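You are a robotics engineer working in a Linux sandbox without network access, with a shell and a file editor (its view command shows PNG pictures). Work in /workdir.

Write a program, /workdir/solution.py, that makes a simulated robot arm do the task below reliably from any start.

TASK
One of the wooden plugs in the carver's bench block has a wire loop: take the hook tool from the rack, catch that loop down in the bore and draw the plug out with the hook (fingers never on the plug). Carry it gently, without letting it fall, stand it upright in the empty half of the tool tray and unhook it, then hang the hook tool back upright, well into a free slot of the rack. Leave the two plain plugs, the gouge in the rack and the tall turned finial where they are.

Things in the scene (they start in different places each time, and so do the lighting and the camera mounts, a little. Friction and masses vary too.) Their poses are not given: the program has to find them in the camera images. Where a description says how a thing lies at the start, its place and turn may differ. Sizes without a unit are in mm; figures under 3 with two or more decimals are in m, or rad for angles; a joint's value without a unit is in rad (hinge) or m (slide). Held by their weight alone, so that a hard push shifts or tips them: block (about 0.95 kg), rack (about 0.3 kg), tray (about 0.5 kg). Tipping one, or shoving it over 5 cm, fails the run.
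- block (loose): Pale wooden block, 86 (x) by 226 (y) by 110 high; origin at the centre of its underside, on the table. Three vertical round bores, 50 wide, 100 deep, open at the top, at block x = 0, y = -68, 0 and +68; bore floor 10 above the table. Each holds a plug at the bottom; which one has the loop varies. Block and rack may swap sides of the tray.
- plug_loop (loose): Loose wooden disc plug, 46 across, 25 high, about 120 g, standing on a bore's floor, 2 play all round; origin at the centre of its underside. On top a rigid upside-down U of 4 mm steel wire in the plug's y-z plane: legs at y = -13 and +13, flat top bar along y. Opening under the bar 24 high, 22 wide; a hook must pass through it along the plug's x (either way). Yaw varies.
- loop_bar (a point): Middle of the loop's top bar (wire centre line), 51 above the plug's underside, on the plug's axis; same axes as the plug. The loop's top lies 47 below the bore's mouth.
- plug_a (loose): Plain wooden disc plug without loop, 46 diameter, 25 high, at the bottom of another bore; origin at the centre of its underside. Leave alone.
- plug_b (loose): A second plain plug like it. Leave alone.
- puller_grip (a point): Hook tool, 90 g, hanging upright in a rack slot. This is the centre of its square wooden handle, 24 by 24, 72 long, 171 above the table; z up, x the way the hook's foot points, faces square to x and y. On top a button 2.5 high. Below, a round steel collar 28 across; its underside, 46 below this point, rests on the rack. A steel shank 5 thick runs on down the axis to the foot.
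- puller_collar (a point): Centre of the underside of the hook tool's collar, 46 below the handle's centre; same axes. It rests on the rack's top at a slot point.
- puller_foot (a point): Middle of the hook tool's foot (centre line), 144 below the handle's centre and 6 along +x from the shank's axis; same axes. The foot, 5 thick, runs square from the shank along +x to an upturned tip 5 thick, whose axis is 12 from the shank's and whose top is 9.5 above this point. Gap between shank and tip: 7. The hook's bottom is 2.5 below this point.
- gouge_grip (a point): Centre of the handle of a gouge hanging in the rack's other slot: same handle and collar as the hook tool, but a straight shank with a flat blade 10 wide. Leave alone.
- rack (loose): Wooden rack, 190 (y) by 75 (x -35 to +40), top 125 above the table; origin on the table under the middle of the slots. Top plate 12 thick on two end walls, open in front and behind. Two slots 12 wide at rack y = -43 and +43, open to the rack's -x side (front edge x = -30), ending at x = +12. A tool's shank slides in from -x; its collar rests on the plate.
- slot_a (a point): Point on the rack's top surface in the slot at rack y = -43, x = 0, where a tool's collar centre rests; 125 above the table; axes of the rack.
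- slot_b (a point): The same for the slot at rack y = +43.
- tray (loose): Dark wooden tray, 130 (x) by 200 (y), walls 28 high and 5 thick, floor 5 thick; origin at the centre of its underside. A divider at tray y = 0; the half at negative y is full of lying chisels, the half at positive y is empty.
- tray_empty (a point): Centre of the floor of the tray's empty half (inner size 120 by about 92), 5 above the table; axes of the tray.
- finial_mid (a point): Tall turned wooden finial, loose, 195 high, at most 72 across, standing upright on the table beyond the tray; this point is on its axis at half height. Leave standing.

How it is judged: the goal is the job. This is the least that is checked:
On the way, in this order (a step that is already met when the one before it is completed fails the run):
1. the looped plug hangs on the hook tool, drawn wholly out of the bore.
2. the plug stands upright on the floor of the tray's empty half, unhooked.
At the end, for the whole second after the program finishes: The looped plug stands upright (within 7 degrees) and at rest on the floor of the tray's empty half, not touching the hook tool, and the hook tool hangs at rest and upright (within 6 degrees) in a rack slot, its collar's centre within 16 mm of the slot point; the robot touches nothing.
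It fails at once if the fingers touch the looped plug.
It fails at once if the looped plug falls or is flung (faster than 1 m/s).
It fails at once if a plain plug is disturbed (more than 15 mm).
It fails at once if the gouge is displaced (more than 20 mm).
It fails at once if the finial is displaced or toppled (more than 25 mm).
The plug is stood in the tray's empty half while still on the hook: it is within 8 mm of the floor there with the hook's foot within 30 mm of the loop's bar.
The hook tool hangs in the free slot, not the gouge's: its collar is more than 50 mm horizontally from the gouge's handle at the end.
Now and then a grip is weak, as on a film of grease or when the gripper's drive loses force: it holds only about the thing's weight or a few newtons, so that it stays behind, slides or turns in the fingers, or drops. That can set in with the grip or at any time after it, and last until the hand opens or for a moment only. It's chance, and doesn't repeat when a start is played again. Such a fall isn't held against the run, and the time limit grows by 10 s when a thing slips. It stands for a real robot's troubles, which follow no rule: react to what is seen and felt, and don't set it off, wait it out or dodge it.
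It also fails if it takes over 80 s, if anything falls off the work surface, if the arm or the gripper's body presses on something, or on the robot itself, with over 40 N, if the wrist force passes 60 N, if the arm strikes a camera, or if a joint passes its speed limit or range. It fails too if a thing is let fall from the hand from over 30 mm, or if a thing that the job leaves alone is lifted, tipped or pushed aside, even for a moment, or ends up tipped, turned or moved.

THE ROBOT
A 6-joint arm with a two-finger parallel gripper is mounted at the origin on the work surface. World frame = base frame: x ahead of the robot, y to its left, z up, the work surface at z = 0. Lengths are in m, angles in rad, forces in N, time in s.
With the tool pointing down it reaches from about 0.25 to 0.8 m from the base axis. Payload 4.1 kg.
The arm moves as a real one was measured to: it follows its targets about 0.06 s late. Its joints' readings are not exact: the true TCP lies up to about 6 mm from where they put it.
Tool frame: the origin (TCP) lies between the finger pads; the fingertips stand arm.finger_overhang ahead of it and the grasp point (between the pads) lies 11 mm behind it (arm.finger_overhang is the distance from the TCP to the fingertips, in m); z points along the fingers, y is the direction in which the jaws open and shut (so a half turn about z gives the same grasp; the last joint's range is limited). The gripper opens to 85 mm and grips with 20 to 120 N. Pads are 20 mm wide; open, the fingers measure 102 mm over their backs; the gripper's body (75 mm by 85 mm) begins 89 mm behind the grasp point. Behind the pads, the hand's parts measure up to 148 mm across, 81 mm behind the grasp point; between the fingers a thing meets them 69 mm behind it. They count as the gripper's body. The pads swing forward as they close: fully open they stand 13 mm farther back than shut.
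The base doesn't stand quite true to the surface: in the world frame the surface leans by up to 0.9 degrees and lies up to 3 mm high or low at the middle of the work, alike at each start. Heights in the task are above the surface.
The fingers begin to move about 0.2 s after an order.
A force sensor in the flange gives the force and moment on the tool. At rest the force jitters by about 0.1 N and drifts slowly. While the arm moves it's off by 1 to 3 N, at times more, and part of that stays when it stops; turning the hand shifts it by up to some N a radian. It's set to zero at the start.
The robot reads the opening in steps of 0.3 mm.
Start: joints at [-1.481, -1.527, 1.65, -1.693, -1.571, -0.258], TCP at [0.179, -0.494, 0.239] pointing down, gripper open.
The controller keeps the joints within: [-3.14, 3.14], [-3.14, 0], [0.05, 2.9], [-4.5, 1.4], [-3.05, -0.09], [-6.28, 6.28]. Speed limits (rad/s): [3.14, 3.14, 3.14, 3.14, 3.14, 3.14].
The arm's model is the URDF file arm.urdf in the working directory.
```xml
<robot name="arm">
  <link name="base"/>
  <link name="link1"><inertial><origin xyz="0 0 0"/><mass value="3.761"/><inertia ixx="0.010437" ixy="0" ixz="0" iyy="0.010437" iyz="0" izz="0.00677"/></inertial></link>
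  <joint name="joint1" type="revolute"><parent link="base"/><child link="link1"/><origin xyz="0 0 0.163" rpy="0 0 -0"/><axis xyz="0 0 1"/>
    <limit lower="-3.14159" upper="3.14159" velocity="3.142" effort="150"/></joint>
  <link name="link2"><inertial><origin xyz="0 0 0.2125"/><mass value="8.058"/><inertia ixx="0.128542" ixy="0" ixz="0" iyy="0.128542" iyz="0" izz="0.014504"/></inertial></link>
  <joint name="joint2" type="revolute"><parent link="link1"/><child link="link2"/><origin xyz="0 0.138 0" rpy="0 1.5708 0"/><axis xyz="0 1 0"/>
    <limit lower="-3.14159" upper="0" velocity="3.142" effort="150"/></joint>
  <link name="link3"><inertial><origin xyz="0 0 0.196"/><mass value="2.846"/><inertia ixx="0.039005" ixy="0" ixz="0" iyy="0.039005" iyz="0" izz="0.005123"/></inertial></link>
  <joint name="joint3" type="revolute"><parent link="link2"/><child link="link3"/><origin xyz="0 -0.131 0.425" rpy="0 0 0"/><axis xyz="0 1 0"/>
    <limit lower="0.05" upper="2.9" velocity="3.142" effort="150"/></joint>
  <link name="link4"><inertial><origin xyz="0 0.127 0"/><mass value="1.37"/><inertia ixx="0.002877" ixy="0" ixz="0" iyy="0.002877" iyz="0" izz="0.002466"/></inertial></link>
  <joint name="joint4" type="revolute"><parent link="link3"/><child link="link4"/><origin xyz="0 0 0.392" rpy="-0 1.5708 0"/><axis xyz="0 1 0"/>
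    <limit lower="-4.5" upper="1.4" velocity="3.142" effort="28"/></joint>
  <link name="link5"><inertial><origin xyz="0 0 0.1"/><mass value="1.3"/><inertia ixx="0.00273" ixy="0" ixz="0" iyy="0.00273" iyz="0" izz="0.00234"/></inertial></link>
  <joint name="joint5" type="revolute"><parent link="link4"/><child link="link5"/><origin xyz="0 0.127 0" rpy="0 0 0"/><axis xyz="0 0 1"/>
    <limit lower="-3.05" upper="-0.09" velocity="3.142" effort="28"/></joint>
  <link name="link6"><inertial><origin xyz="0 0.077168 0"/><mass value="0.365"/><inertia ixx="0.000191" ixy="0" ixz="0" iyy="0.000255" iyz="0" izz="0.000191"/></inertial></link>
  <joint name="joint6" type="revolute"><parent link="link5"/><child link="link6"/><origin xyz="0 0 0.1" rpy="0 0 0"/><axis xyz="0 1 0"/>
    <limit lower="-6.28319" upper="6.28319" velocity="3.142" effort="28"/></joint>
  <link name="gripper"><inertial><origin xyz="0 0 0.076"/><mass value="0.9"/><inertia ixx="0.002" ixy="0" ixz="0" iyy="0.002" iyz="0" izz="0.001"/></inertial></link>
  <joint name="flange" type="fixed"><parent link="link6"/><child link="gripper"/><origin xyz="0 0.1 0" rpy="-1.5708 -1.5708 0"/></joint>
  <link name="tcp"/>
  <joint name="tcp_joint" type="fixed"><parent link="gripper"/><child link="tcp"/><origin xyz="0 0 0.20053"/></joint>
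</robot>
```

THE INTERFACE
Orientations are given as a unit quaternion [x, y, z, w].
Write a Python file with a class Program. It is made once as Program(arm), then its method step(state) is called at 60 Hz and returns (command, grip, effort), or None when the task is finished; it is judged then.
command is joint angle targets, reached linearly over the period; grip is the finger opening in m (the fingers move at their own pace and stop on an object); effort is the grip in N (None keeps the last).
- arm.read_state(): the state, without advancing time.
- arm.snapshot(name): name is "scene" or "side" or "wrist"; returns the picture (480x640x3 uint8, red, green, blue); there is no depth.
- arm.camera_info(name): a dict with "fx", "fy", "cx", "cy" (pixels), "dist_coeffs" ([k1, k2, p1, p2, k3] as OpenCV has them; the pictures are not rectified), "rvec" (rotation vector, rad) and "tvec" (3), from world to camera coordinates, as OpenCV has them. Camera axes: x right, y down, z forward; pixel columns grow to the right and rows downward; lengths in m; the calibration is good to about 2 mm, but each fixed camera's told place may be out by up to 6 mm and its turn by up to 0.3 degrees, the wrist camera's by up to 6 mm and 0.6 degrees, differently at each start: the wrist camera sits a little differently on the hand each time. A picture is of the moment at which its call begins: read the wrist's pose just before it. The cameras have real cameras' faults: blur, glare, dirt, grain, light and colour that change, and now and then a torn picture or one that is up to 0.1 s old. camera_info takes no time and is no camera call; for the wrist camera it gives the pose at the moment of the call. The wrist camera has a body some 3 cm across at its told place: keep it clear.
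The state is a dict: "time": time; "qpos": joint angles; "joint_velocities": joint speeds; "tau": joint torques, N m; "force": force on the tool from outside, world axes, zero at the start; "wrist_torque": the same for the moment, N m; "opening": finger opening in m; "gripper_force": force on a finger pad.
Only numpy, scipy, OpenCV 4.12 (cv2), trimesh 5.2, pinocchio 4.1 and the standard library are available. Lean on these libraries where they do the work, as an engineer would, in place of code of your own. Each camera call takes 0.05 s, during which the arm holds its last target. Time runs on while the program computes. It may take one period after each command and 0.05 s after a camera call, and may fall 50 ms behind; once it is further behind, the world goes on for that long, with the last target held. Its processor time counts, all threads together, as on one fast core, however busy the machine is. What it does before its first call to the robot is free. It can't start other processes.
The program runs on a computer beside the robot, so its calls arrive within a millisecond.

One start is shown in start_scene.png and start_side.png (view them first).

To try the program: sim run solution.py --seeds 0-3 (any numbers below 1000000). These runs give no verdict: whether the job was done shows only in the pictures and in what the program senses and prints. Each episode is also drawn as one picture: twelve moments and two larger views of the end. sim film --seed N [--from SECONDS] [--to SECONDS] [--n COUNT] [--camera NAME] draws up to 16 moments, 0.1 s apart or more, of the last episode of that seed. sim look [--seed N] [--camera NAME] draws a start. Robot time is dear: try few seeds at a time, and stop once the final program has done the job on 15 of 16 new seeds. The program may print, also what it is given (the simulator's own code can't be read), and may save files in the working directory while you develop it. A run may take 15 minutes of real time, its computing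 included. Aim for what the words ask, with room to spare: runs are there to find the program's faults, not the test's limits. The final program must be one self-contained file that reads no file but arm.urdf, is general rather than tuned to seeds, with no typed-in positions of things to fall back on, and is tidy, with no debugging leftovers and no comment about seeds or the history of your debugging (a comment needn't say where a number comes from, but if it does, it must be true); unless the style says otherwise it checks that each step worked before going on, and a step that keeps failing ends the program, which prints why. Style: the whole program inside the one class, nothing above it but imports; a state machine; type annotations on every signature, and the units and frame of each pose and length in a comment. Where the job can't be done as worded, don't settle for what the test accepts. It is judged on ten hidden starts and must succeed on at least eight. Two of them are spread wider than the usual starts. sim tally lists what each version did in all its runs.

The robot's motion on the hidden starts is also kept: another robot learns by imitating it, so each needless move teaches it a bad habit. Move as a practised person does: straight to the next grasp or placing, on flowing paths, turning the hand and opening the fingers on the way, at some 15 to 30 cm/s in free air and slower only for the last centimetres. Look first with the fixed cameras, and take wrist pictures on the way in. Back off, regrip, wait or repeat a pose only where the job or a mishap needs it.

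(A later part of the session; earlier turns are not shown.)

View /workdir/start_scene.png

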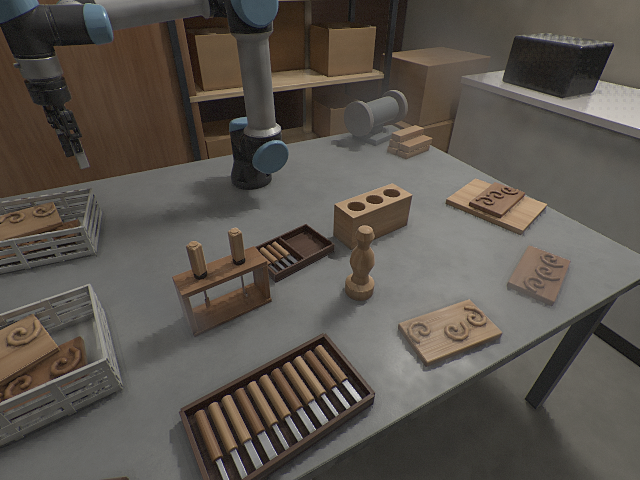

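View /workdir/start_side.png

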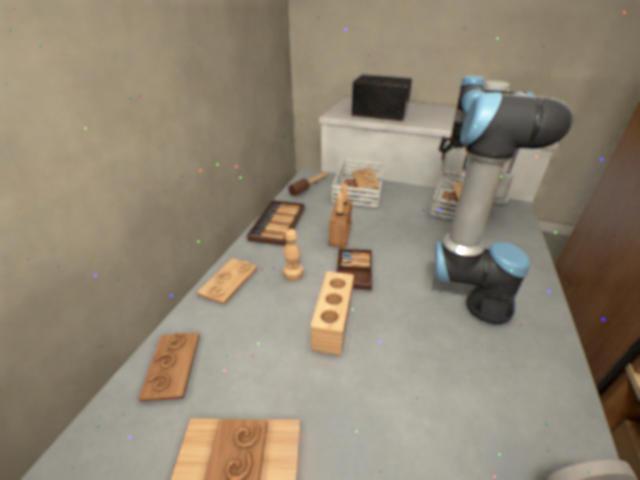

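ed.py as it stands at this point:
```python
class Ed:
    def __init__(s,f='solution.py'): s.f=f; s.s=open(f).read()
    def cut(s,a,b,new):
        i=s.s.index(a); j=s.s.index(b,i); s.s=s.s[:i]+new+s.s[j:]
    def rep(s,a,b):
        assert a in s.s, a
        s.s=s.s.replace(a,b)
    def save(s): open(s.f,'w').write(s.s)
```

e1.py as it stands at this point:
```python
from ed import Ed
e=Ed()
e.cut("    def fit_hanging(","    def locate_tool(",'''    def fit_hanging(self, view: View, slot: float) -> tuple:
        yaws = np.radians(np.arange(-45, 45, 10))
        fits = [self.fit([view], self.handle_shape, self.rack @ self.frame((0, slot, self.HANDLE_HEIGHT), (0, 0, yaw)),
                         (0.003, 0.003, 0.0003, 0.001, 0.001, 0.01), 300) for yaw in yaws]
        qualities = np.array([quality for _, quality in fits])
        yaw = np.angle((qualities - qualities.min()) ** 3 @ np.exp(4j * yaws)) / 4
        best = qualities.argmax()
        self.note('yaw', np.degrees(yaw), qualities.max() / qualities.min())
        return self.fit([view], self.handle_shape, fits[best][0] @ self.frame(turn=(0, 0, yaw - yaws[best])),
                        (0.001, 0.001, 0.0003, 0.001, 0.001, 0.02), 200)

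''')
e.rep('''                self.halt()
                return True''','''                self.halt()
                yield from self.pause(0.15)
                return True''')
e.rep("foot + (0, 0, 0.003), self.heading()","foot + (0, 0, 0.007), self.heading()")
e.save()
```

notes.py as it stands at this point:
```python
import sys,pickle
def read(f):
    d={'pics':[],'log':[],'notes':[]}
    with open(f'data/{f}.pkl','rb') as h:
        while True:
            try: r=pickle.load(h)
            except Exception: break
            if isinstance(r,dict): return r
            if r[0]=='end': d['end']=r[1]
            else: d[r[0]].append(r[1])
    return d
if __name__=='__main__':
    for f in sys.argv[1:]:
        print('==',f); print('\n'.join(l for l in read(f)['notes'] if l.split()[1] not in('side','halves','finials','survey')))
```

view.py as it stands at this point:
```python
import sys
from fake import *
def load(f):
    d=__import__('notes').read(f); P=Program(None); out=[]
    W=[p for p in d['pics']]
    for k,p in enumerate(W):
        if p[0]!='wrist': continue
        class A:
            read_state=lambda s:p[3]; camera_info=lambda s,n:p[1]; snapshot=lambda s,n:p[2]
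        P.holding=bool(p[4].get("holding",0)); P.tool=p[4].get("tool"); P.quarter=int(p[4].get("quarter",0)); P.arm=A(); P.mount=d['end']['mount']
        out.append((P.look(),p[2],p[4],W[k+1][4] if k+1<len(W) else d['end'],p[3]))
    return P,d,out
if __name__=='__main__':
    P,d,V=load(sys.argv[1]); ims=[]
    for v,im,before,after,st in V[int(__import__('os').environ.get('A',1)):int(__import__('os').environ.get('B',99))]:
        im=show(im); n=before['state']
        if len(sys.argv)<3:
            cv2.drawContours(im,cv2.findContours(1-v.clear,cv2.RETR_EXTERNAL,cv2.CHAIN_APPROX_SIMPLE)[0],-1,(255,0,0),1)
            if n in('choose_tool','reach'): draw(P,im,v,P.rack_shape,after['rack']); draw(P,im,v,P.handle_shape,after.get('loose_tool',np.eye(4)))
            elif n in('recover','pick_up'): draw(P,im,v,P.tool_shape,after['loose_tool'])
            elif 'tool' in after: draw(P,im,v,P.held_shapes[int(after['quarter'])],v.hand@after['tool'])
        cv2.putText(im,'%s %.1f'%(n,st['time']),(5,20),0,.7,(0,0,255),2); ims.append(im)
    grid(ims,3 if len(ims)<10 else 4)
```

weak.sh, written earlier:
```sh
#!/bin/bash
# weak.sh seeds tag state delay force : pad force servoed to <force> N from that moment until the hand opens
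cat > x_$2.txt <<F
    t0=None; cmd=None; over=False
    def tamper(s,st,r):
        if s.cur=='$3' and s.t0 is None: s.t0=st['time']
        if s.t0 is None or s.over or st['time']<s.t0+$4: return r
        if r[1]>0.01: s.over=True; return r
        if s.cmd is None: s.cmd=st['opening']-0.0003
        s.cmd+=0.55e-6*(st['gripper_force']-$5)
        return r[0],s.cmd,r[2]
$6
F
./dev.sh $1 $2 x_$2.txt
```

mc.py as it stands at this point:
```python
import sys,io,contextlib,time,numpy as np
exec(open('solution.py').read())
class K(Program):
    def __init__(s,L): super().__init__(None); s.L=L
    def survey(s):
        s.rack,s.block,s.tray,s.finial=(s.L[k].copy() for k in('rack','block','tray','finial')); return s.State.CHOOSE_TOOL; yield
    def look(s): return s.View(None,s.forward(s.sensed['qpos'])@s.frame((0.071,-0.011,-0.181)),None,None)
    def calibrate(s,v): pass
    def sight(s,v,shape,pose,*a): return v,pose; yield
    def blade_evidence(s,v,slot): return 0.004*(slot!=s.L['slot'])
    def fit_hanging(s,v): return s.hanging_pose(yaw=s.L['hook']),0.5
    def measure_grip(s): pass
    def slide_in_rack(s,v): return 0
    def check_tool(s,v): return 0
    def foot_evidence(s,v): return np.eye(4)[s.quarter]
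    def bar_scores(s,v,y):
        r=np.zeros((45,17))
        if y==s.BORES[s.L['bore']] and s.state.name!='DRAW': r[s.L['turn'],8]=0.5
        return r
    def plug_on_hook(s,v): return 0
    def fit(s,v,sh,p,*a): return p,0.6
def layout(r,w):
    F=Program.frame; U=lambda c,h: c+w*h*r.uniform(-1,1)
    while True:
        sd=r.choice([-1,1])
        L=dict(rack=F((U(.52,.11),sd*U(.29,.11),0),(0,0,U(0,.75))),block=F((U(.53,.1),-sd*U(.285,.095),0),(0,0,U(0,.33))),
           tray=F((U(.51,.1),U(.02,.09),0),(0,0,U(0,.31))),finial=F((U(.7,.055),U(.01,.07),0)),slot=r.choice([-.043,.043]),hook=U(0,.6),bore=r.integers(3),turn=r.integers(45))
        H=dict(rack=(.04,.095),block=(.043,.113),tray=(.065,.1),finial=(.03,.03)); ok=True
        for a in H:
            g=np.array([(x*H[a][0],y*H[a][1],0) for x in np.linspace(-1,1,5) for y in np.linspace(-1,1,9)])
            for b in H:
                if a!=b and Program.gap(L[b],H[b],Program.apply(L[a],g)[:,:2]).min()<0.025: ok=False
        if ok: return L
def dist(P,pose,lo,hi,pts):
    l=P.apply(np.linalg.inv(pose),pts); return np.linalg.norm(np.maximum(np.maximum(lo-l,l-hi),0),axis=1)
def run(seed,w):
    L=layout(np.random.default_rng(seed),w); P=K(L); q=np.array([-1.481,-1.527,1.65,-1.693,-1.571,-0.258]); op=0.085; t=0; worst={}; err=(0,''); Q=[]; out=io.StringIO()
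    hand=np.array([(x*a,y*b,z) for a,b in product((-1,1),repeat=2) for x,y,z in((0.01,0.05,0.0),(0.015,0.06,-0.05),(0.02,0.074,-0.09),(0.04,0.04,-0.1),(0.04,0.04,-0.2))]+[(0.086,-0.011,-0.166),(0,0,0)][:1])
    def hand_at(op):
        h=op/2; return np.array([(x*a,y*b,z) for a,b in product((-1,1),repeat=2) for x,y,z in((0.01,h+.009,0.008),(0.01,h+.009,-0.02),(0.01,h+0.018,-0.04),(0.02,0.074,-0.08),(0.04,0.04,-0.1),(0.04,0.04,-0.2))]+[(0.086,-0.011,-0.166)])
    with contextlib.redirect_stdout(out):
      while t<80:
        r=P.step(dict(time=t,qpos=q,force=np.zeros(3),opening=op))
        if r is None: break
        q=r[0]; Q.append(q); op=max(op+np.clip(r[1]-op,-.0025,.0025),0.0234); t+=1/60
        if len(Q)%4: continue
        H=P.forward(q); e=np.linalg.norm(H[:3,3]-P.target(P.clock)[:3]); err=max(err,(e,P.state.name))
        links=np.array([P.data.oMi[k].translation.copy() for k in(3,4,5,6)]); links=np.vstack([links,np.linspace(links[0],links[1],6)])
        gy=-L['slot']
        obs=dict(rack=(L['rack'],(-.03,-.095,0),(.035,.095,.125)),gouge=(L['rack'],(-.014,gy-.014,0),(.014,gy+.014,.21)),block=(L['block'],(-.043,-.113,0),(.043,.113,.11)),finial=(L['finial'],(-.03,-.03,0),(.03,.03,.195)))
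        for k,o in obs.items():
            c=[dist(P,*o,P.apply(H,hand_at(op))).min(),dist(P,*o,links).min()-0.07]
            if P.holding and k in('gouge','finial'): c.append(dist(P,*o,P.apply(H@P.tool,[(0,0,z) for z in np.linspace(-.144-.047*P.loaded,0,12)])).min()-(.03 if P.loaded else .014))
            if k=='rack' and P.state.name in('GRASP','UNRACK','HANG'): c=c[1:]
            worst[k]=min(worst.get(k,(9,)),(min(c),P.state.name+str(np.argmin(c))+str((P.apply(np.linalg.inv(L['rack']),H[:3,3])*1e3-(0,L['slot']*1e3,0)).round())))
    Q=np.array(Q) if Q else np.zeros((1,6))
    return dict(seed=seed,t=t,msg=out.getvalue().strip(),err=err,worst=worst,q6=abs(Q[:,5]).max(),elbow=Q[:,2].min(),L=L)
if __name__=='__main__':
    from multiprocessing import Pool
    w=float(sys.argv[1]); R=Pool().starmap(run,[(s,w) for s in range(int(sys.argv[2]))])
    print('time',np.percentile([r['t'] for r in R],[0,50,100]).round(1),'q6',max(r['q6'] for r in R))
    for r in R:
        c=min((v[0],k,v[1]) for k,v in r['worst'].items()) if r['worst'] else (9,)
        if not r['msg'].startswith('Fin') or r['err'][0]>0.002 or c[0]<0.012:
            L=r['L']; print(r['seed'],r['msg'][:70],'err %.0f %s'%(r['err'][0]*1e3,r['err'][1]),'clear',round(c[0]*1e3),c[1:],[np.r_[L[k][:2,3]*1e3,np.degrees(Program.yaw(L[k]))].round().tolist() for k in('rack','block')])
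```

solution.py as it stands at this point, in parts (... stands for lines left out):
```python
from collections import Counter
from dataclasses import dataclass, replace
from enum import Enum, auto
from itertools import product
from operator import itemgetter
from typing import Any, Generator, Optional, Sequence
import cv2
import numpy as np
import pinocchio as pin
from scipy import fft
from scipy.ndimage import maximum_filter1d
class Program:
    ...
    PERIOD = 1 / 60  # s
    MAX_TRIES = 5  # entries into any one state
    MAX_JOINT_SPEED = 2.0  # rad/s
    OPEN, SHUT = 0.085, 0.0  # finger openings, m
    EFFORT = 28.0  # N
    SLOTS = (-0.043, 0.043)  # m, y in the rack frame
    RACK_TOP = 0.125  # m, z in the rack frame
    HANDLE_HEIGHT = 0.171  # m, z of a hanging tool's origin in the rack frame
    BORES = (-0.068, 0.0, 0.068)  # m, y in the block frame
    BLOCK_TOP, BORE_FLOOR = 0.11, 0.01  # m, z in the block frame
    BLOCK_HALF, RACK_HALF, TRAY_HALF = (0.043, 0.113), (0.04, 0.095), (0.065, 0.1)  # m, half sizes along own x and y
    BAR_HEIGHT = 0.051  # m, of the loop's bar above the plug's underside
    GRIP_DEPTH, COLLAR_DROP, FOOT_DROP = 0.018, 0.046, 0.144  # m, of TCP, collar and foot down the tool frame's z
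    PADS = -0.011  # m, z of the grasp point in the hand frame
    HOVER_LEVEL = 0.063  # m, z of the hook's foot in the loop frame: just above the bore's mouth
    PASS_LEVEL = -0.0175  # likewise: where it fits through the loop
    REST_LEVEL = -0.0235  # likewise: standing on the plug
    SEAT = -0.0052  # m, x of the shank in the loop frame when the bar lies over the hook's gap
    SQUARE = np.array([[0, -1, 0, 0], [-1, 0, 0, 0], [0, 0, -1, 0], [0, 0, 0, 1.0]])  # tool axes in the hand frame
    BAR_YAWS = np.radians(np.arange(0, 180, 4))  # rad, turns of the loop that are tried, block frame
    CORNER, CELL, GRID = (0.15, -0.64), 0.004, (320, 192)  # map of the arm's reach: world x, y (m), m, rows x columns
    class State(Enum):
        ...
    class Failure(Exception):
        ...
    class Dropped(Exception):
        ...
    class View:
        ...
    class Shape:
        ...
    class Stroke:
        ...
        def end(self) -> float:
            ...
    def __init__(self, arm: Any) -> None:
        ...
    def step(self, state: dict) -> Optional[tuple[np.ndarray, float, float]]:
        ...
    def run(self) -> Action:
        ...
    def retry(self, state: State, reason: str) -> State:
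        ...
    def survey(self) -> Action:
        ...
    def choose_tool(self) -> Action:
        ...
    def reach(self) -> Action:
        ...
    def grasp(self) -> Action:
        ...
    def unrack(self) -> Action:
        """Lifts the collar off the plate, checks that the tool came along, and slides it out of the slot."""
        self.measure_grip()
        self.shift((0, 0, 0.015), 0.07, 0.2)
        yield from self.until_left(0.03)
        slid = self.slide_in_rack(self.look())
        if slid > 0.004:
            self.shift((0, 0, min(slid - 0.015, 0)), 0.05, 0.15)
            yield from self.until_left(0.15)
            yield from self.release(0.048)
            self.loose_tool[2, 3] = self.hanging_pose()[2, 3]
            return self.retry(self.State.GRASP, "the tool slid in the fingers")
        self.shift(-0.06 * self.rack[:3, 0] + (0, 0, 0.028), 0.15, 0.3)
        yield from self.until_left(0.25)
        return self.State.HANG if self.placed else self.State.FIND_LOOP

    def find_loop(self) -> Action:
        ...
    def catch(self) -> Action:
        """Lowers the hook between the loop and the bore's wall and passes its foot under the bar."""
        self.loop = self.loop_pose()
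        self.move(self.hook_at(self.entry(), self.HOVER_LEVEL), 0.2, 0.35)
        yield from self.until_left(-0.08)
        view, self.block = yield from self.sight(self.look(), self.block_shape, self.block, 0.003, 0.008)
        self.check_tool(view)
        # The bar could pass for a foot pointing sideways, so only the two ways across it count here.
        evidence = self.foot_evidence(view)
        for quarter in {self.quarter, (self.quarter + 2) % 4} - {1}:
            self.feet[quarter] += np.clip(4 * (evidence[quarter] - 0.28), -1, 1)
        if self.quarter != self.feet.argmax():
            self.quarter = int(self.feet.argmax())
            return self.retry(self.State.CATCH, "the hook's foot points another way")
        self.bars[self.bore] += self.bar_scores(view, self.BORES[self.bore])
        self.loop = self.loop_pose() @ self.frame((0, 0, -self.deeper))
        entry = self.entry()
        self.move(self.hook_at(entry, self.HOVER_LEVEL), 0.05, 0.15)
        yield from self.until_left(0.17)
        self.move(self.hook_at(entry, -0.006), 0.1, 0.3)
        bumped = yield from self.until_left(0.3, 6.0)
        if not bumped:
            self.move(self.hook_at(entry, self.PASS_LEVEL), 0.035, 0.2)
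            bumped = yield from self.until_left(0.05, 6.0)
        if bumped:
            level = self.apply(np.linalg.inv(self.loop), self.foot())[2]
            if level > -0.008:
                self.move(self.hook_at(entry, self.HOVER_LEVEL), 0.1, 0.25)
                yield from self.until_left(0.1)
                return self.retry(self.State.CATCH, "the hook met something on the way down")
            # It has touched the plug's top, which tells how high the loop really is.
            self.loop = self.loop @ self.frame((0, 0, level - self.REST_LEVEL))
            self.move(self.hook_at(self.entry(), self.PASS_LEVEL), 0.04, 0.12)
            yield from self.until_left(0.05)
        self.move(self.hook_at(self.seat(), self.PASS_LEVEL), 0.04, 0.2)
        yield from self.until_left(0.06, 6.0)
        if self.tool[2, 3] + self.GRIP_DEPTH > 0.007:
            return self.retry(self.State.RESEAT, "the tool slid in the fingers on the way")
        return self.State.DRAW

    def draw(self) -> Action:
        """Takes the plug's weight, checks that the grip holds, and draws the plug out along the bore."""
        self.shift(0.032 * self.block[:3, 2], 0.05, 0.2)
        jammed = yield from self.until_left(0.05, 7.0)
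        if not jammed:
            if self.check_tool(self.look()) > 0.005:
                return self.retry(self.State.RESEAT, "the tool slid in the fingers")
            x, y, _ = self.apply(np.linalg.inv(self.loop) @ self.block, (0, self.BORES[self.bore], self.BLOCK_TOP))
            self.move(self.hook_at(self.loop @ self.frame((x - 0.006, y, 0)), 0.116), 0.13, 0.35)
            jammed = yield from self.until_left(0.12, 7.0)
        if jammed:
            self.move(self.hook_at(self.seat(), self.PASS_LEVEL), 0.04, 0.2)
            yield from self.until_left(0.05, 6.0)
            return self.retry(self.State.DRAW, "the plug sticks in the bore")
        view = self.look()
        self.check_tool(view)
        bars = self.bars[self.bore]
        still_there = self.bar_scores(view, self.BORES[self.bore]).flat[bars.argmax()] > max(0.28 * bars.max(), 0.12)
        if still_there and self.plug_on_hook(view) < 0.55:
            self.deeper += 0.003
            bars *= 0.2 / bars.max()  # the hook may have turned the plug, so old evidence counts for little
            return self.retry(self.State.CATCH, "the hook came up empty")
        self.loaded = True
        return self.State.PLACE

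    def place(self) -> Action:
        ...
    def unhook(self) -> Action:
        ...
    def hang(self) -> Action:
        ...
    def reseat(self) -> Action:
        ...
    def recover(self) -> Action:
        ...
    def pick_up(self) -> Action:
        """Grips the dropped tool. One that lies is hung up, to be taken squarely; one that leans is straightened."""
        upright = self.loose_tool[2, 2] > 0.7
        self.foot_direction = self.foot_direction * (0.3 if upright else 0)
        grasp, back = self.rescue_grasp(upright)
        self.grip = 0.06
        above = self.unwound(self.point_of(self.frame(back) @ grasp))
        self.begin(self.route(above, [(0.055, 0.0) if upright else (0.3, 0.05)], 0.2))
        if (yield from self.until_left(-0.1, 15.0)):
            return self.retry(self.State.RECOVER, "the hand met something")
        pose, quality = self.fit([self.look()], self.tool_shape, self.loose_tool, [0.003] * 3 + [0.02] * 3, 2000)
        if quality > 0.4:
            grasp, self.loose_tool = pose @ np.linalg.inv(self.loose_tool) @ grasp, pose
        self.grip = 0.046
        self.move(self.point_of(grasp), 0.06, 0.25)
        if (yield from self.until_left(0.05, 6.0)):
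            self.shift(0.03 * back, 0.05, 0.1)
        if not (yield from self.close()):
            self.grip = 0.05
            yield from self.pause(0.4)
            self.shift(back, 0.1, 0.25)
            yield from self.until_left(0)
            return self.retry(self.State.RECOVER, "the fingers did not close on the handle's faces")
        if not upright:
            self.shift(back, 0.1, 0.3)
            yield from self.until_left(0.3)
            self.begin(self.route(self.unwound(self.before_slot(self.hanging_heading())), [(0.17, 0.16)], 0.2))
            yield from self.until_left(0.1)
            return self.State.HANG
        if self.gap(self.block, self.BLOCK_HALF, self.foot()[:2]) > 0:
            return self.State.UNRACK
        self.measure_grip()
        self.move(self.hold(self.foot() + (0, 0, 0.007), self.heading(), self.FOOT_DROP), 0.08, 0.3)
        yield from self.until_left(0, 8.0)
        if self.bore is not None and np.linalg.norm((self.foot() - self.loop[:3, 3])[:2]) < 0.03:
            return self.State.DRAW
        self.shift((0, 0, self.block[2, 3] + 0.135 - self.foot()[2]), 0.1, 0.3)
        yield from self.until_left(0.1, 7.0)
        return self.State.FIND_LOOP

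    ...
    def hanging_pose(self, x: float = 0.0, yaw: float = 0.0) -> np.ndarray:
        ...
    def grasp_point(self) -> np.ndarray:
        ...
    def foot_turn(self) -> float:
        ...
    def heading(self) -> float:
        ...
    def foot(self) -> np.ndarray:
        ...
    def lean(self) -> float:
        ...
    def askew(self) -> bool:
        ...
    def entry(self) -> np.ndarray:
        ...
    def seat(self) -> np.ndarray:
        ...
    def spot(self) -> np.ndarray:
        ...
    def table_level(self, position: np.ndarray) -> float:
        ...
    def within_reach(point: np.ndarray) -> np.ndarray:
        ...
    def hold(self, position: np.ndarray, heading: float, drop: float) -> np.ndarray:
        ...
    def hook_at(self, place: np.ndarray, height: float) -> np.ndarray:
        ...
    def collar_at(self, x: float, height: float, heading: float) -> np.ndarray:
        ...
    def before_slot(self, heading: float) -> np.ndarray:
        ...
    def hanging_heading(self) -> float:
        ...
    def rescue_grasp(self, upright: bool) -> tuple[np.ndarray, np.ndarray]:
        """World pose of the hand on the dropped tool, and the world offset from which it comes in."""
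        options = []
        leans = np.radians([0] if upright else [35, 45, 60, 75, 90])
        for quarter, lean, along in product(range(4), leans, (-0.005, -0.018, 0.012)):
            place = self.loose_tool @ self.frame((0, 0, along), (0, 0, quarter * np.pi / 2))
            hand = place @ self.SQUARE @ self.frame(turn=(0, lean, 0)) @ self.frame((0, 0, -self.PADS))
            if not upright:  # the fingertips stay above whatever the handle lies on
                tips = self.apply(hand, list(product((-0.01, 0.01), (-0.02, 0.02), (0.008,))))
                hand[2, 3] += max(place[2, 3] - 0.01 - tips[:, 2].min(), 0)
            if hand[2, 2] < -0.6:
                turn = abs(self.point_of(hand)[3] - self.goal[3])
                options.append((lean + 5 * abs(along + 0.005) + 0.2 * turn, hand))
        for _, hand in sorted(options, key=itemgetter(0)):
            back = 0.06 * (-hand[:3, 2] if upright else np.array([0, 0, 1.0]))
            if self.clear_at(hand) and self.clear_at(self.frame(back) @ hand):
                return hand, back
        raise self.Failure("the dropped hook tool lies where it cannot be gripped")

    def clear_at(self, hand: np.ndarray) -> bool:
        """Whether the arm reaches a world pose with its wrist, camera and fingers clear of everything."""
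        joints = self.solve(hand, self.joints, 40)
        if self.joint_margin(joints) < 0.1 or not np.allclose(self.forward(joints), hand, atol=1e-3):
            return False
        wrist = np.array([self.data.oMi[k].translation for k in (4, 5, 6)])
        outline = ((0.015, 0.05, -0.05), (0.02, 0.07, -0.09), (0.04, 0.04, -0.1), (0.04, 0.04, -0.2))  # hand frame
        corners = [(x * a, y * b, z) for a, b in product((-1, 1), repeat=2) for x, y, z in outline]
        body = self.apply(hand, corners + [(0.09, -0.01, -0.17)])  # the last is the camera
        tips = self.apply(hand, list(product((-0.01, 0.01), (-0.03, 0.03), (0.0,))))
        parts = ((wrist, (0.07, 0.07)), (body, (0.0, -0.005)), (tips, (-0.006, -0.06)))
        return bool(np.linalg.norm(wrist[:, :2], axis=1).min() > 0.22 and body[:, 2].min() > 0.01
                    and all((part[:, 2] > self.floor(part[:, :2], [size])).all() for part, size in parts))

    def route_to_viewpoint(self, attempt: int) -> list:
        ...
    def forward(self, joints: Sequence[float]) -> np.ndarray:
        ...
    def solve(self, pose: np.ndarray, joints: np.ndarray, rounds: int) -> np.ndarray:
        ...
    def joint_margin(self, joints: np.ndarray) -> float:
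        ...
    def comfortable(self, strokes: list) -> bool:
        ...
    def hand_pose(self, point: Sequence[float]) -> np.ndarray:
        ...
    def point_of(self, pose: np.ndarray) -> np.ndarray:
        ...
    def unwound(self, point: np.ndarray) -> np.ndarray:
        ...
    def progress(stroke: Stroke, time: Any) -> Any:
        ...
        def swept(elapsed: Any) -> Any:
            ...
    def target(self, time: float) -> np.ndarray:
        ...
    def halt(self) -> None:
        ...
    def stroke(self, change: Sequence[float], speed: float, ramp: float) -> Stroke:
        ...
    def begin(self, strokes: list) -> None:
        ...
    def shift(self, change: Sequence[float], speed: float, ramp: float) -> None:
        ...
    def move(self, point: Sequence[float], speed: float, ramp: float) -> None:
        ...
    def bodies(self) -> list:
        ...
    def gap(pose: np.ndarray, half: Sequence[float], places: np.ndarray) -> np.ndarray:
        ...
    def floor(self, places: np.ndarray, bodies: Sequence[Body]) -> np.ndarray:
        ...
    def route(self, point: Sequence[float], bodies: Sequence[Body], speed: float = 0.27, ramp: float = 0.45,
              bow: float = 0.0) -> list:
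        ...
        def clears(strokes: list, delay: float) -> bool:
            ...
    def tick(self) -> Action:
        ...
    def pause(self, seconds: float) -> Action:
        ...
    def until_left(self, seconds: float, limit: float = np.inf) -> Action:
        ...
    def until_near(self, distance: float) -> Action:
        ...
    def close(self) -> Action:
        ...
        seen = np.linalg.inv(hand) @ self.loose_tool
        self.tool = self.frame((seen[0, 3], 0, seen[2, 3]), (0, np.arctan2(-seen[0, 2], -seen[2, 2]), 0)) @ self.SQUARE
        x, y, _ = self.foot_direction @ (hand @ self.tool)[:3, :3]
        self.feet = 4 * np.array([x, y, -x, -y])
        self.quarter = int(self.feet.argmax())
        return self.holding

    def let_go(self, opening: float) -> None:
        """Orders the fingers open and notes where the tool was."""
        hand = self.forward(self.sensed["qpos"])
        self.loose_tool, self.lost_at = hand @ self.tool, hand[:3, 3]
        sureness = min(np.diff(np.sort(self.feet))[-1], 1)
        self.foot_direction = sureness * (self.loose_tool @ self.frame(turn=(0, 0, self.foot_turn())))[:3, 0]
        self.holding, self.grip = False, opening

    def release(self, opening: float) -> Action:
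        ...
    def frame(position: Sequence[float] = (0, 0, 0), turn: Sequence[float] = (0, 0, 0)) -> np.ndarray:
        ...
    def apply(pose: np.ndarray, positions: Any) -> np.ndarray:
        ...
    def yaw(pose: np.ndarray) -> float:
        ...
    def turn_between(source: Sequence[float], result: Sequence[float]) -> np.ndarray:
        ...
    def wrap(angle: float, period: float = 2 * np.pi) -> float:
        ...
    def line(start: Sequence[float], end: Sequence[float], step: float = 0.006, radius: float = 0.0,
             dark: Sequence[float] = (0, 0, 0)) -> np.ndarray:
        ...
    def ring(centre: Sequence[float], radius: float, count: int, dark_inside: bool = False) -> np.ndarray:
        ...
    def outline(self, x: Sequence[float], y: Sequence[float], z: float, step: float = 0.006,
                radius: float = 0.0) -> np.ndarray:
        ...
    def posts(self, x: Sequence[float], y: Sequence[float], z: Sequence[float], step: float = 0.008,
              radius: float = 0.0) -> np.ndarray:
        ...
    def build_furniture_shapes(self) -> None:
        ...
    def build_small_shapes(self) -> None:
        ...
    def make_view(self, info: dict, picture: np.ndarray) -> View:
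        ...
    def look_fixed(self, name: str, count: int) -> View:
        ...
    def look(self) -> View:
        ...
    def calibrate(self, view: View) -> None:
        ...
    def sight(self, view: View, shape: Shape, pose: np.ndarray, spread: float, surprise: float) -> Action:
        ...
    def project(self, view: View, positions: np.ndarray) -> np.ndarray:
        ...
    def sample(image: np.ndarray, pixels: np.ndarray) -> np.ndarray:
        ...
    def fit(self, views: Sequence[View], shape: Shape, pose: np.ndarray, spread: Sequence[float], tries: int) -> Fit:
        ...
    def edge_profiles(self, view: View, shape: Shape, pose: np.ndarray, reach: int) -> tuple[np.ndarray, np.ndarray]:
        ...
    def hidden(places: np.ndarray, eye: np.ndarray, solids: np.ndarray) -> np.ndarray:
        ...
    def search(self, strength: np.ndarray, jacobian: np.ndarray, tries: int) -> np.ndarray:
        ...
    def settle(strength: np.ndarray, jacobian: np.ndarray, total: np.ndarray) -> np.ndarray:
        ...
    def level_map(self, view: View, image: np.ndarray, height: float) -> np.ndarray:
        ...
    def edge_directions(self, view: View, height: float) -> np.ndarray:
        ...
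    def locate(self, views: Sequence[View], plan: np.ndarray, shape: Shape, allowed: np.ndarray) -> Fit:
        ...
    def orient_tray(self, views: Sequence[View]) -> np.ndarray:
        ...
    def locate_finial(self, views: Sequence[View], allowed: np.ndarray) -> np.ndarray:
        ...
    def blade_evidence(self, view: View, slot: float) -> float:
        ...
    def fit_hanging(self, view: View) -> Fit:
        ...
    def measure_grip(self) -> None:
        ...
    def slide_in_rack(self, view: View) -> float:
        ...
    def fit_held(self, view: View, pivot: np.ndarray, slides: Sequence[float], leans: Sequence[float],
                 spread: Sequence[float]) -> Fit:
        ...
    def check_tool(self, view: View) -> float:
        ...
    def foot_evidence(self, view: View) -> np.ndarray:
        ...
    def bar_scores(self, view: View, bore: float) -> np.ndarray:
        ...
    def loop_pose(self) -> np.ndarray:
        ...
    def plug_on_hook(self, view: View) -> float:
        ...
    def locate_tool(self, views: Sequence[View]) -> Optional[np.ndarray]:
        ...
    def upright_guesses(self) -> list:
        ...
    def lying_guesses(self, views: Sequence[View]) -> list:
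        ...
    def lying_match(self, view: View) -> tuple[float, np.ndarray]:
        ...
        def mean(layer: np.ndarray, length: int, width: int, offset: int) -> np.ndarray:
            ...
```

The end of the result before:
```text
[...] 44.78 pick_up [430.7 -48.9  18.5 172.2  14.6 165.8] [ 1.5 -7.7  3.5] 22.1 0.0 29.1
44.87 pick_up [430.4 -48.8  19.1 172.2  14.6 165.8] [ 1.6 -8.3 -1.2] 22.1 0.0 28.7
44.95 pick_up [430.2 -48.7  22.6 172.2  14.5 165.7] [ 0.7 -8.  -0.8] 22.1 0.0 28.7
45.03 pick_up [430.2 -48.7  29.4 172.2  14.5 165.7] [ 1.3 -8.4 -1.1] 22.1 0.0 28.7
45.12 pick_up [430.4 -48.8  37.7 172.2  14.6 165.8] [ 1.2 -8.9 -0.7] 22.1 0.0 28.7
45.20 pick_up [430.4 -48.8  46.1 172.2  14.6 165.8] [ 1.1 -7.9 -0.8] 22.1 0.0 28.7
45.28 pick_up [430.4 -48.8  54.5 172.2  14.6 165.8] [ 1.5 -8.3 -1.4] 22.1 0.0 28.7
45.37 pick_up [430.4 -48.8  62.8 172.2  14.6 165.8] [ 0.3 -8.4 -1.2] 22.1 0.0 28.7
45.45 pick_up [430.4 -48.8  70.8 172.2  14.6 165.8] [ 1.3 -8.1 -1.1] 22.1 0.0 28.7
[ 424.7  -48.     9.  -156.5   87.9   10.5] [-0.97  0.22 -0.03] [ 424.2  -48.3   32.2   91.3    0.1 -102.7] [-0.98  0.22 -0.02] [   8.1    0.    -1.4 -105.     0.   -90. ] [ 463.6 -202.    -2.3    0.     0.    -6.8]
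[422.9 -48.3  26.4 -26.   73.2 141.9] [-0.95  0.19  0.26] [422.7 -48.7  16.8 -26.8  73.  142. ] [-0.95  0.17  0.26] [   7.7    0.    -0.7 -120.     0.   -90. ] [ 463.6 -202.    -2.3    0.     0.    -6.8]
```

```bash
cd /workdir && cat > e1.py <<'E'
from ed import Ed
e=Ed()
e.rep('''        if slid > 0.004:
            self.shift((0, 0, min(slid - 0.015, 0)), 0.05, 0.15)''','''        if slid > 0.004 or self.grip_is_weak():
            self.shift((0, 0, min(slid - 0.015, 0)), 0.05, 0.15)''')
e.rep('return self.retry(self.State.GRASP, "the tool slid in the fingers")','return self.retry(self.State.GRASP, "the grip does not hold")')
e.rep('''        if self.tool[2, 3] + self.GRIP_DEPTH > 0.007:
            return self.retry(self.State.RESEAT, "the tool slid in the fingers on the way")''','''        if self.tool[2, 3] + self.GRIP_DEPTH > 0.007 or self.grip_is_weak():
            return self.retry(self.State.RESEAT, "the grip has not held on the way")''')
e.rep('''            if self.check_tool(self.look()) > 0.005:
                return self.retry(self.State.RESEAT, "the tool slid in the fingers")''','''            if self.check_tool(self.look()) > 0.005 or self.grip_is_weak():
                return self.retry(self.State.RESEAT, "the grip does not hold")''')
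e.rep('''    def let_go(self''','''    def grip_is_weak(self) -> bool:
        """Whether the pads press with far less than the force ordered."""
        return self.sensed["gripper_force"] < 0.4 * self.EFFORT

    def let_go(self''')
e.rep("4 * (evidence[quarter] - 0.28)","4 * (evidence[quarter] - 0.38)")
e.rep('''            if level > -0.008:
''','''            if level > -0.008:
                self.feet[self.quarter] -= 1  # a foot that points another way meets the bore's rim
''')
e.rep('''        self.grip = 0.06
        above =''','''        self.grip = 0.046
        above =''')
e.rep('''        self.grip = 0.046
        self.move(self.point_of(grasp), 0.06''','''        self.move(self.point_of(grasp), 0.06''')
e.rep('''            self.grip = 0.05
            yield from self.pause(0.4)''','''            self.grip = 0.046
            yield from self.pause(0.4)''')
e.rep("leans, (-0.005, -0.018, 0.012))","leans, (-0.005, -0.018, 0.012, 0.022))")
e.rep("((0.015, 0.05, -0.05), (0.02, 0.07, -0.09), (0.04, 0.04, -0.1), (0.04, 0.04, -0.2))  # hand frame","((0.012, 0.05, -0.05), (0.03, 0.074, -0.09), (0.04, 0.04, -0.1), (0.04, 0.04, -0.2))  # hand frame")
e.rep("product((-0.01, 0.01), (-0.03, 0.03), (0.0,))))","product((-0.01, 0.01), (-0.033, 0.033), (0.008, -0.025))))")
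e.rep("(tips, (-0.006, -0.06)))","(tips, (-0.002, -0.06)))")
e.save()
E
python3 e1.py; sed -i 's/force=np.zeros(3),opening=op/force=np.zeros(3),opening=op,gripper_force=28/' mc.py
./weak.sh 9 wb find_loop 0.0 0.9 "    def grasp_point(s):
        s.foot_direction=s.foot_direction*0
        return _Base.grasp_point(s)+(0,0,0,-np.pi/2)"; python3 notes.py wb_9 | cut -c1-170 | tail -n +12 | grep -v ' bar '; python3 view.py wb_9
```

```text
seed 9: stopped at 80.00 s: out of time (80.0 s, 10.33 s of it while the program computed)
  peaks (forces smoothed over 0.04 s; joint_speed as a share of its limit): {'wrist_N': 7.35, 'joint_speed': 0.55}
  printed:
    CATCH: the hook's foot points another way; on to CATCH.
    CATCH: the hook's foot points another way; on to CATCH.
    CATCH: the grip has not held on the way; on to RESEAT.
    The hook tool dropped in RESEAT.
    PICK_UP: the fingers did not close on the handle's faces; on to RECOVER.
    PICK_UP: the fingers did not close on the handle's faces; on to RECOVER.
    PICK_UP: the fingers did not close on the handle's faces; on to RECOVER.
    PICK_UP: the fingers did not close on the handle's faces; on to RECOVER.
seed 9 drawn, picture: /workdir/pics/film_46_9.png
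1 run
4.88 unrack slide 0.11 [-0.1, 0.0, -18.0, -179.5, 0.0, -90.0] 23.40
5.42 find_loop -----
8.28 find_loop block [623.5, 188.6, -2.0, -0.1, 0.0, 17.0] 0.68
8.28 find_loop held [-0.0, -0.0, -18.3, -179.3, -0.2, -90.0] 0.50
8.28 find_loop foot [0.02, 0.0, 0.01, 0.14] [0.0, 0.0, -0.0, -0.0]
8.28 catch -----
9.46 catch block [623.5, 187.9, -2.2, -0.2, -0.0, 17.2] 0.68
9.46 catch held [-0.0, 0.0, -18.4, -179.1, -0.0, -90.0] 0.52
9.46 catch foot [0.0, 0.0, 0.16, 0.02] [0.02, 0.0, 0.01, 0.14]
11.07 catch block [623.3, 186.6, -2.5, -0.2, -0.0, 17.1] 0.71
11.07 catch held [-0.0, 0.0, -18.5, -179.1, 0.1, -90.0] 0.05
11.07 catch held [-4.1, 0.1, 27.6, -174.0, -0.1, -90.0] 0.23
11.07 catch foot [0.08, 0.0, 0.0, 0.09] [0.02, 0.0, 0.01, -0.86]
12.77 catch block [623.5, 188.2, -2.4, -0.2, -0.0, 17.2] 0.70
12.77 catch held [0.0, 0.0, -16.3, -178.8, 0.0, -90.0] 0.07
12.77 catch held [7.7, 0.2, 12.8, 161.8, -0.6, -89.8] 0.30
12.77 catch foot [0.2, 0.0, 0.21, 0.1] [-0.98, 0.0, -0.99, -0.86]
14.58 reseat -----
15.67 reseat halt [-5.88, 2.5, 0.11]
15.67 recover -----
18.53 recover found None
22.17 recover found [598.8, 136.4, 178.3, -2.5, 7.0, -171.2]
22.17 pick_up -----
31.12 recover -----
33.88 recover found None
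37.56 recover found [623.5, 110.3, 181.6, -0.4, 9.1, -145.9]
37.56 pick_up -----
46.10 recover -----
48.78 recover found None
52.32 recover found [666.5, 93.1, 172.1, -1.4, 9.0, -151.7]
52.32 pick_up -----
57.44 recover -----
60.06 recover found None
63.76 recover found [604.8, 130.3, 179.5, -5.8, 1.7, -157.1]
63.76 pick_up -----
69.08 recover -----
71.80 recover found None
75.38 recover found [603.2, 131.8, 177.4, -7.7, 4.0, -171.7]
75.38 pick_up -----
```

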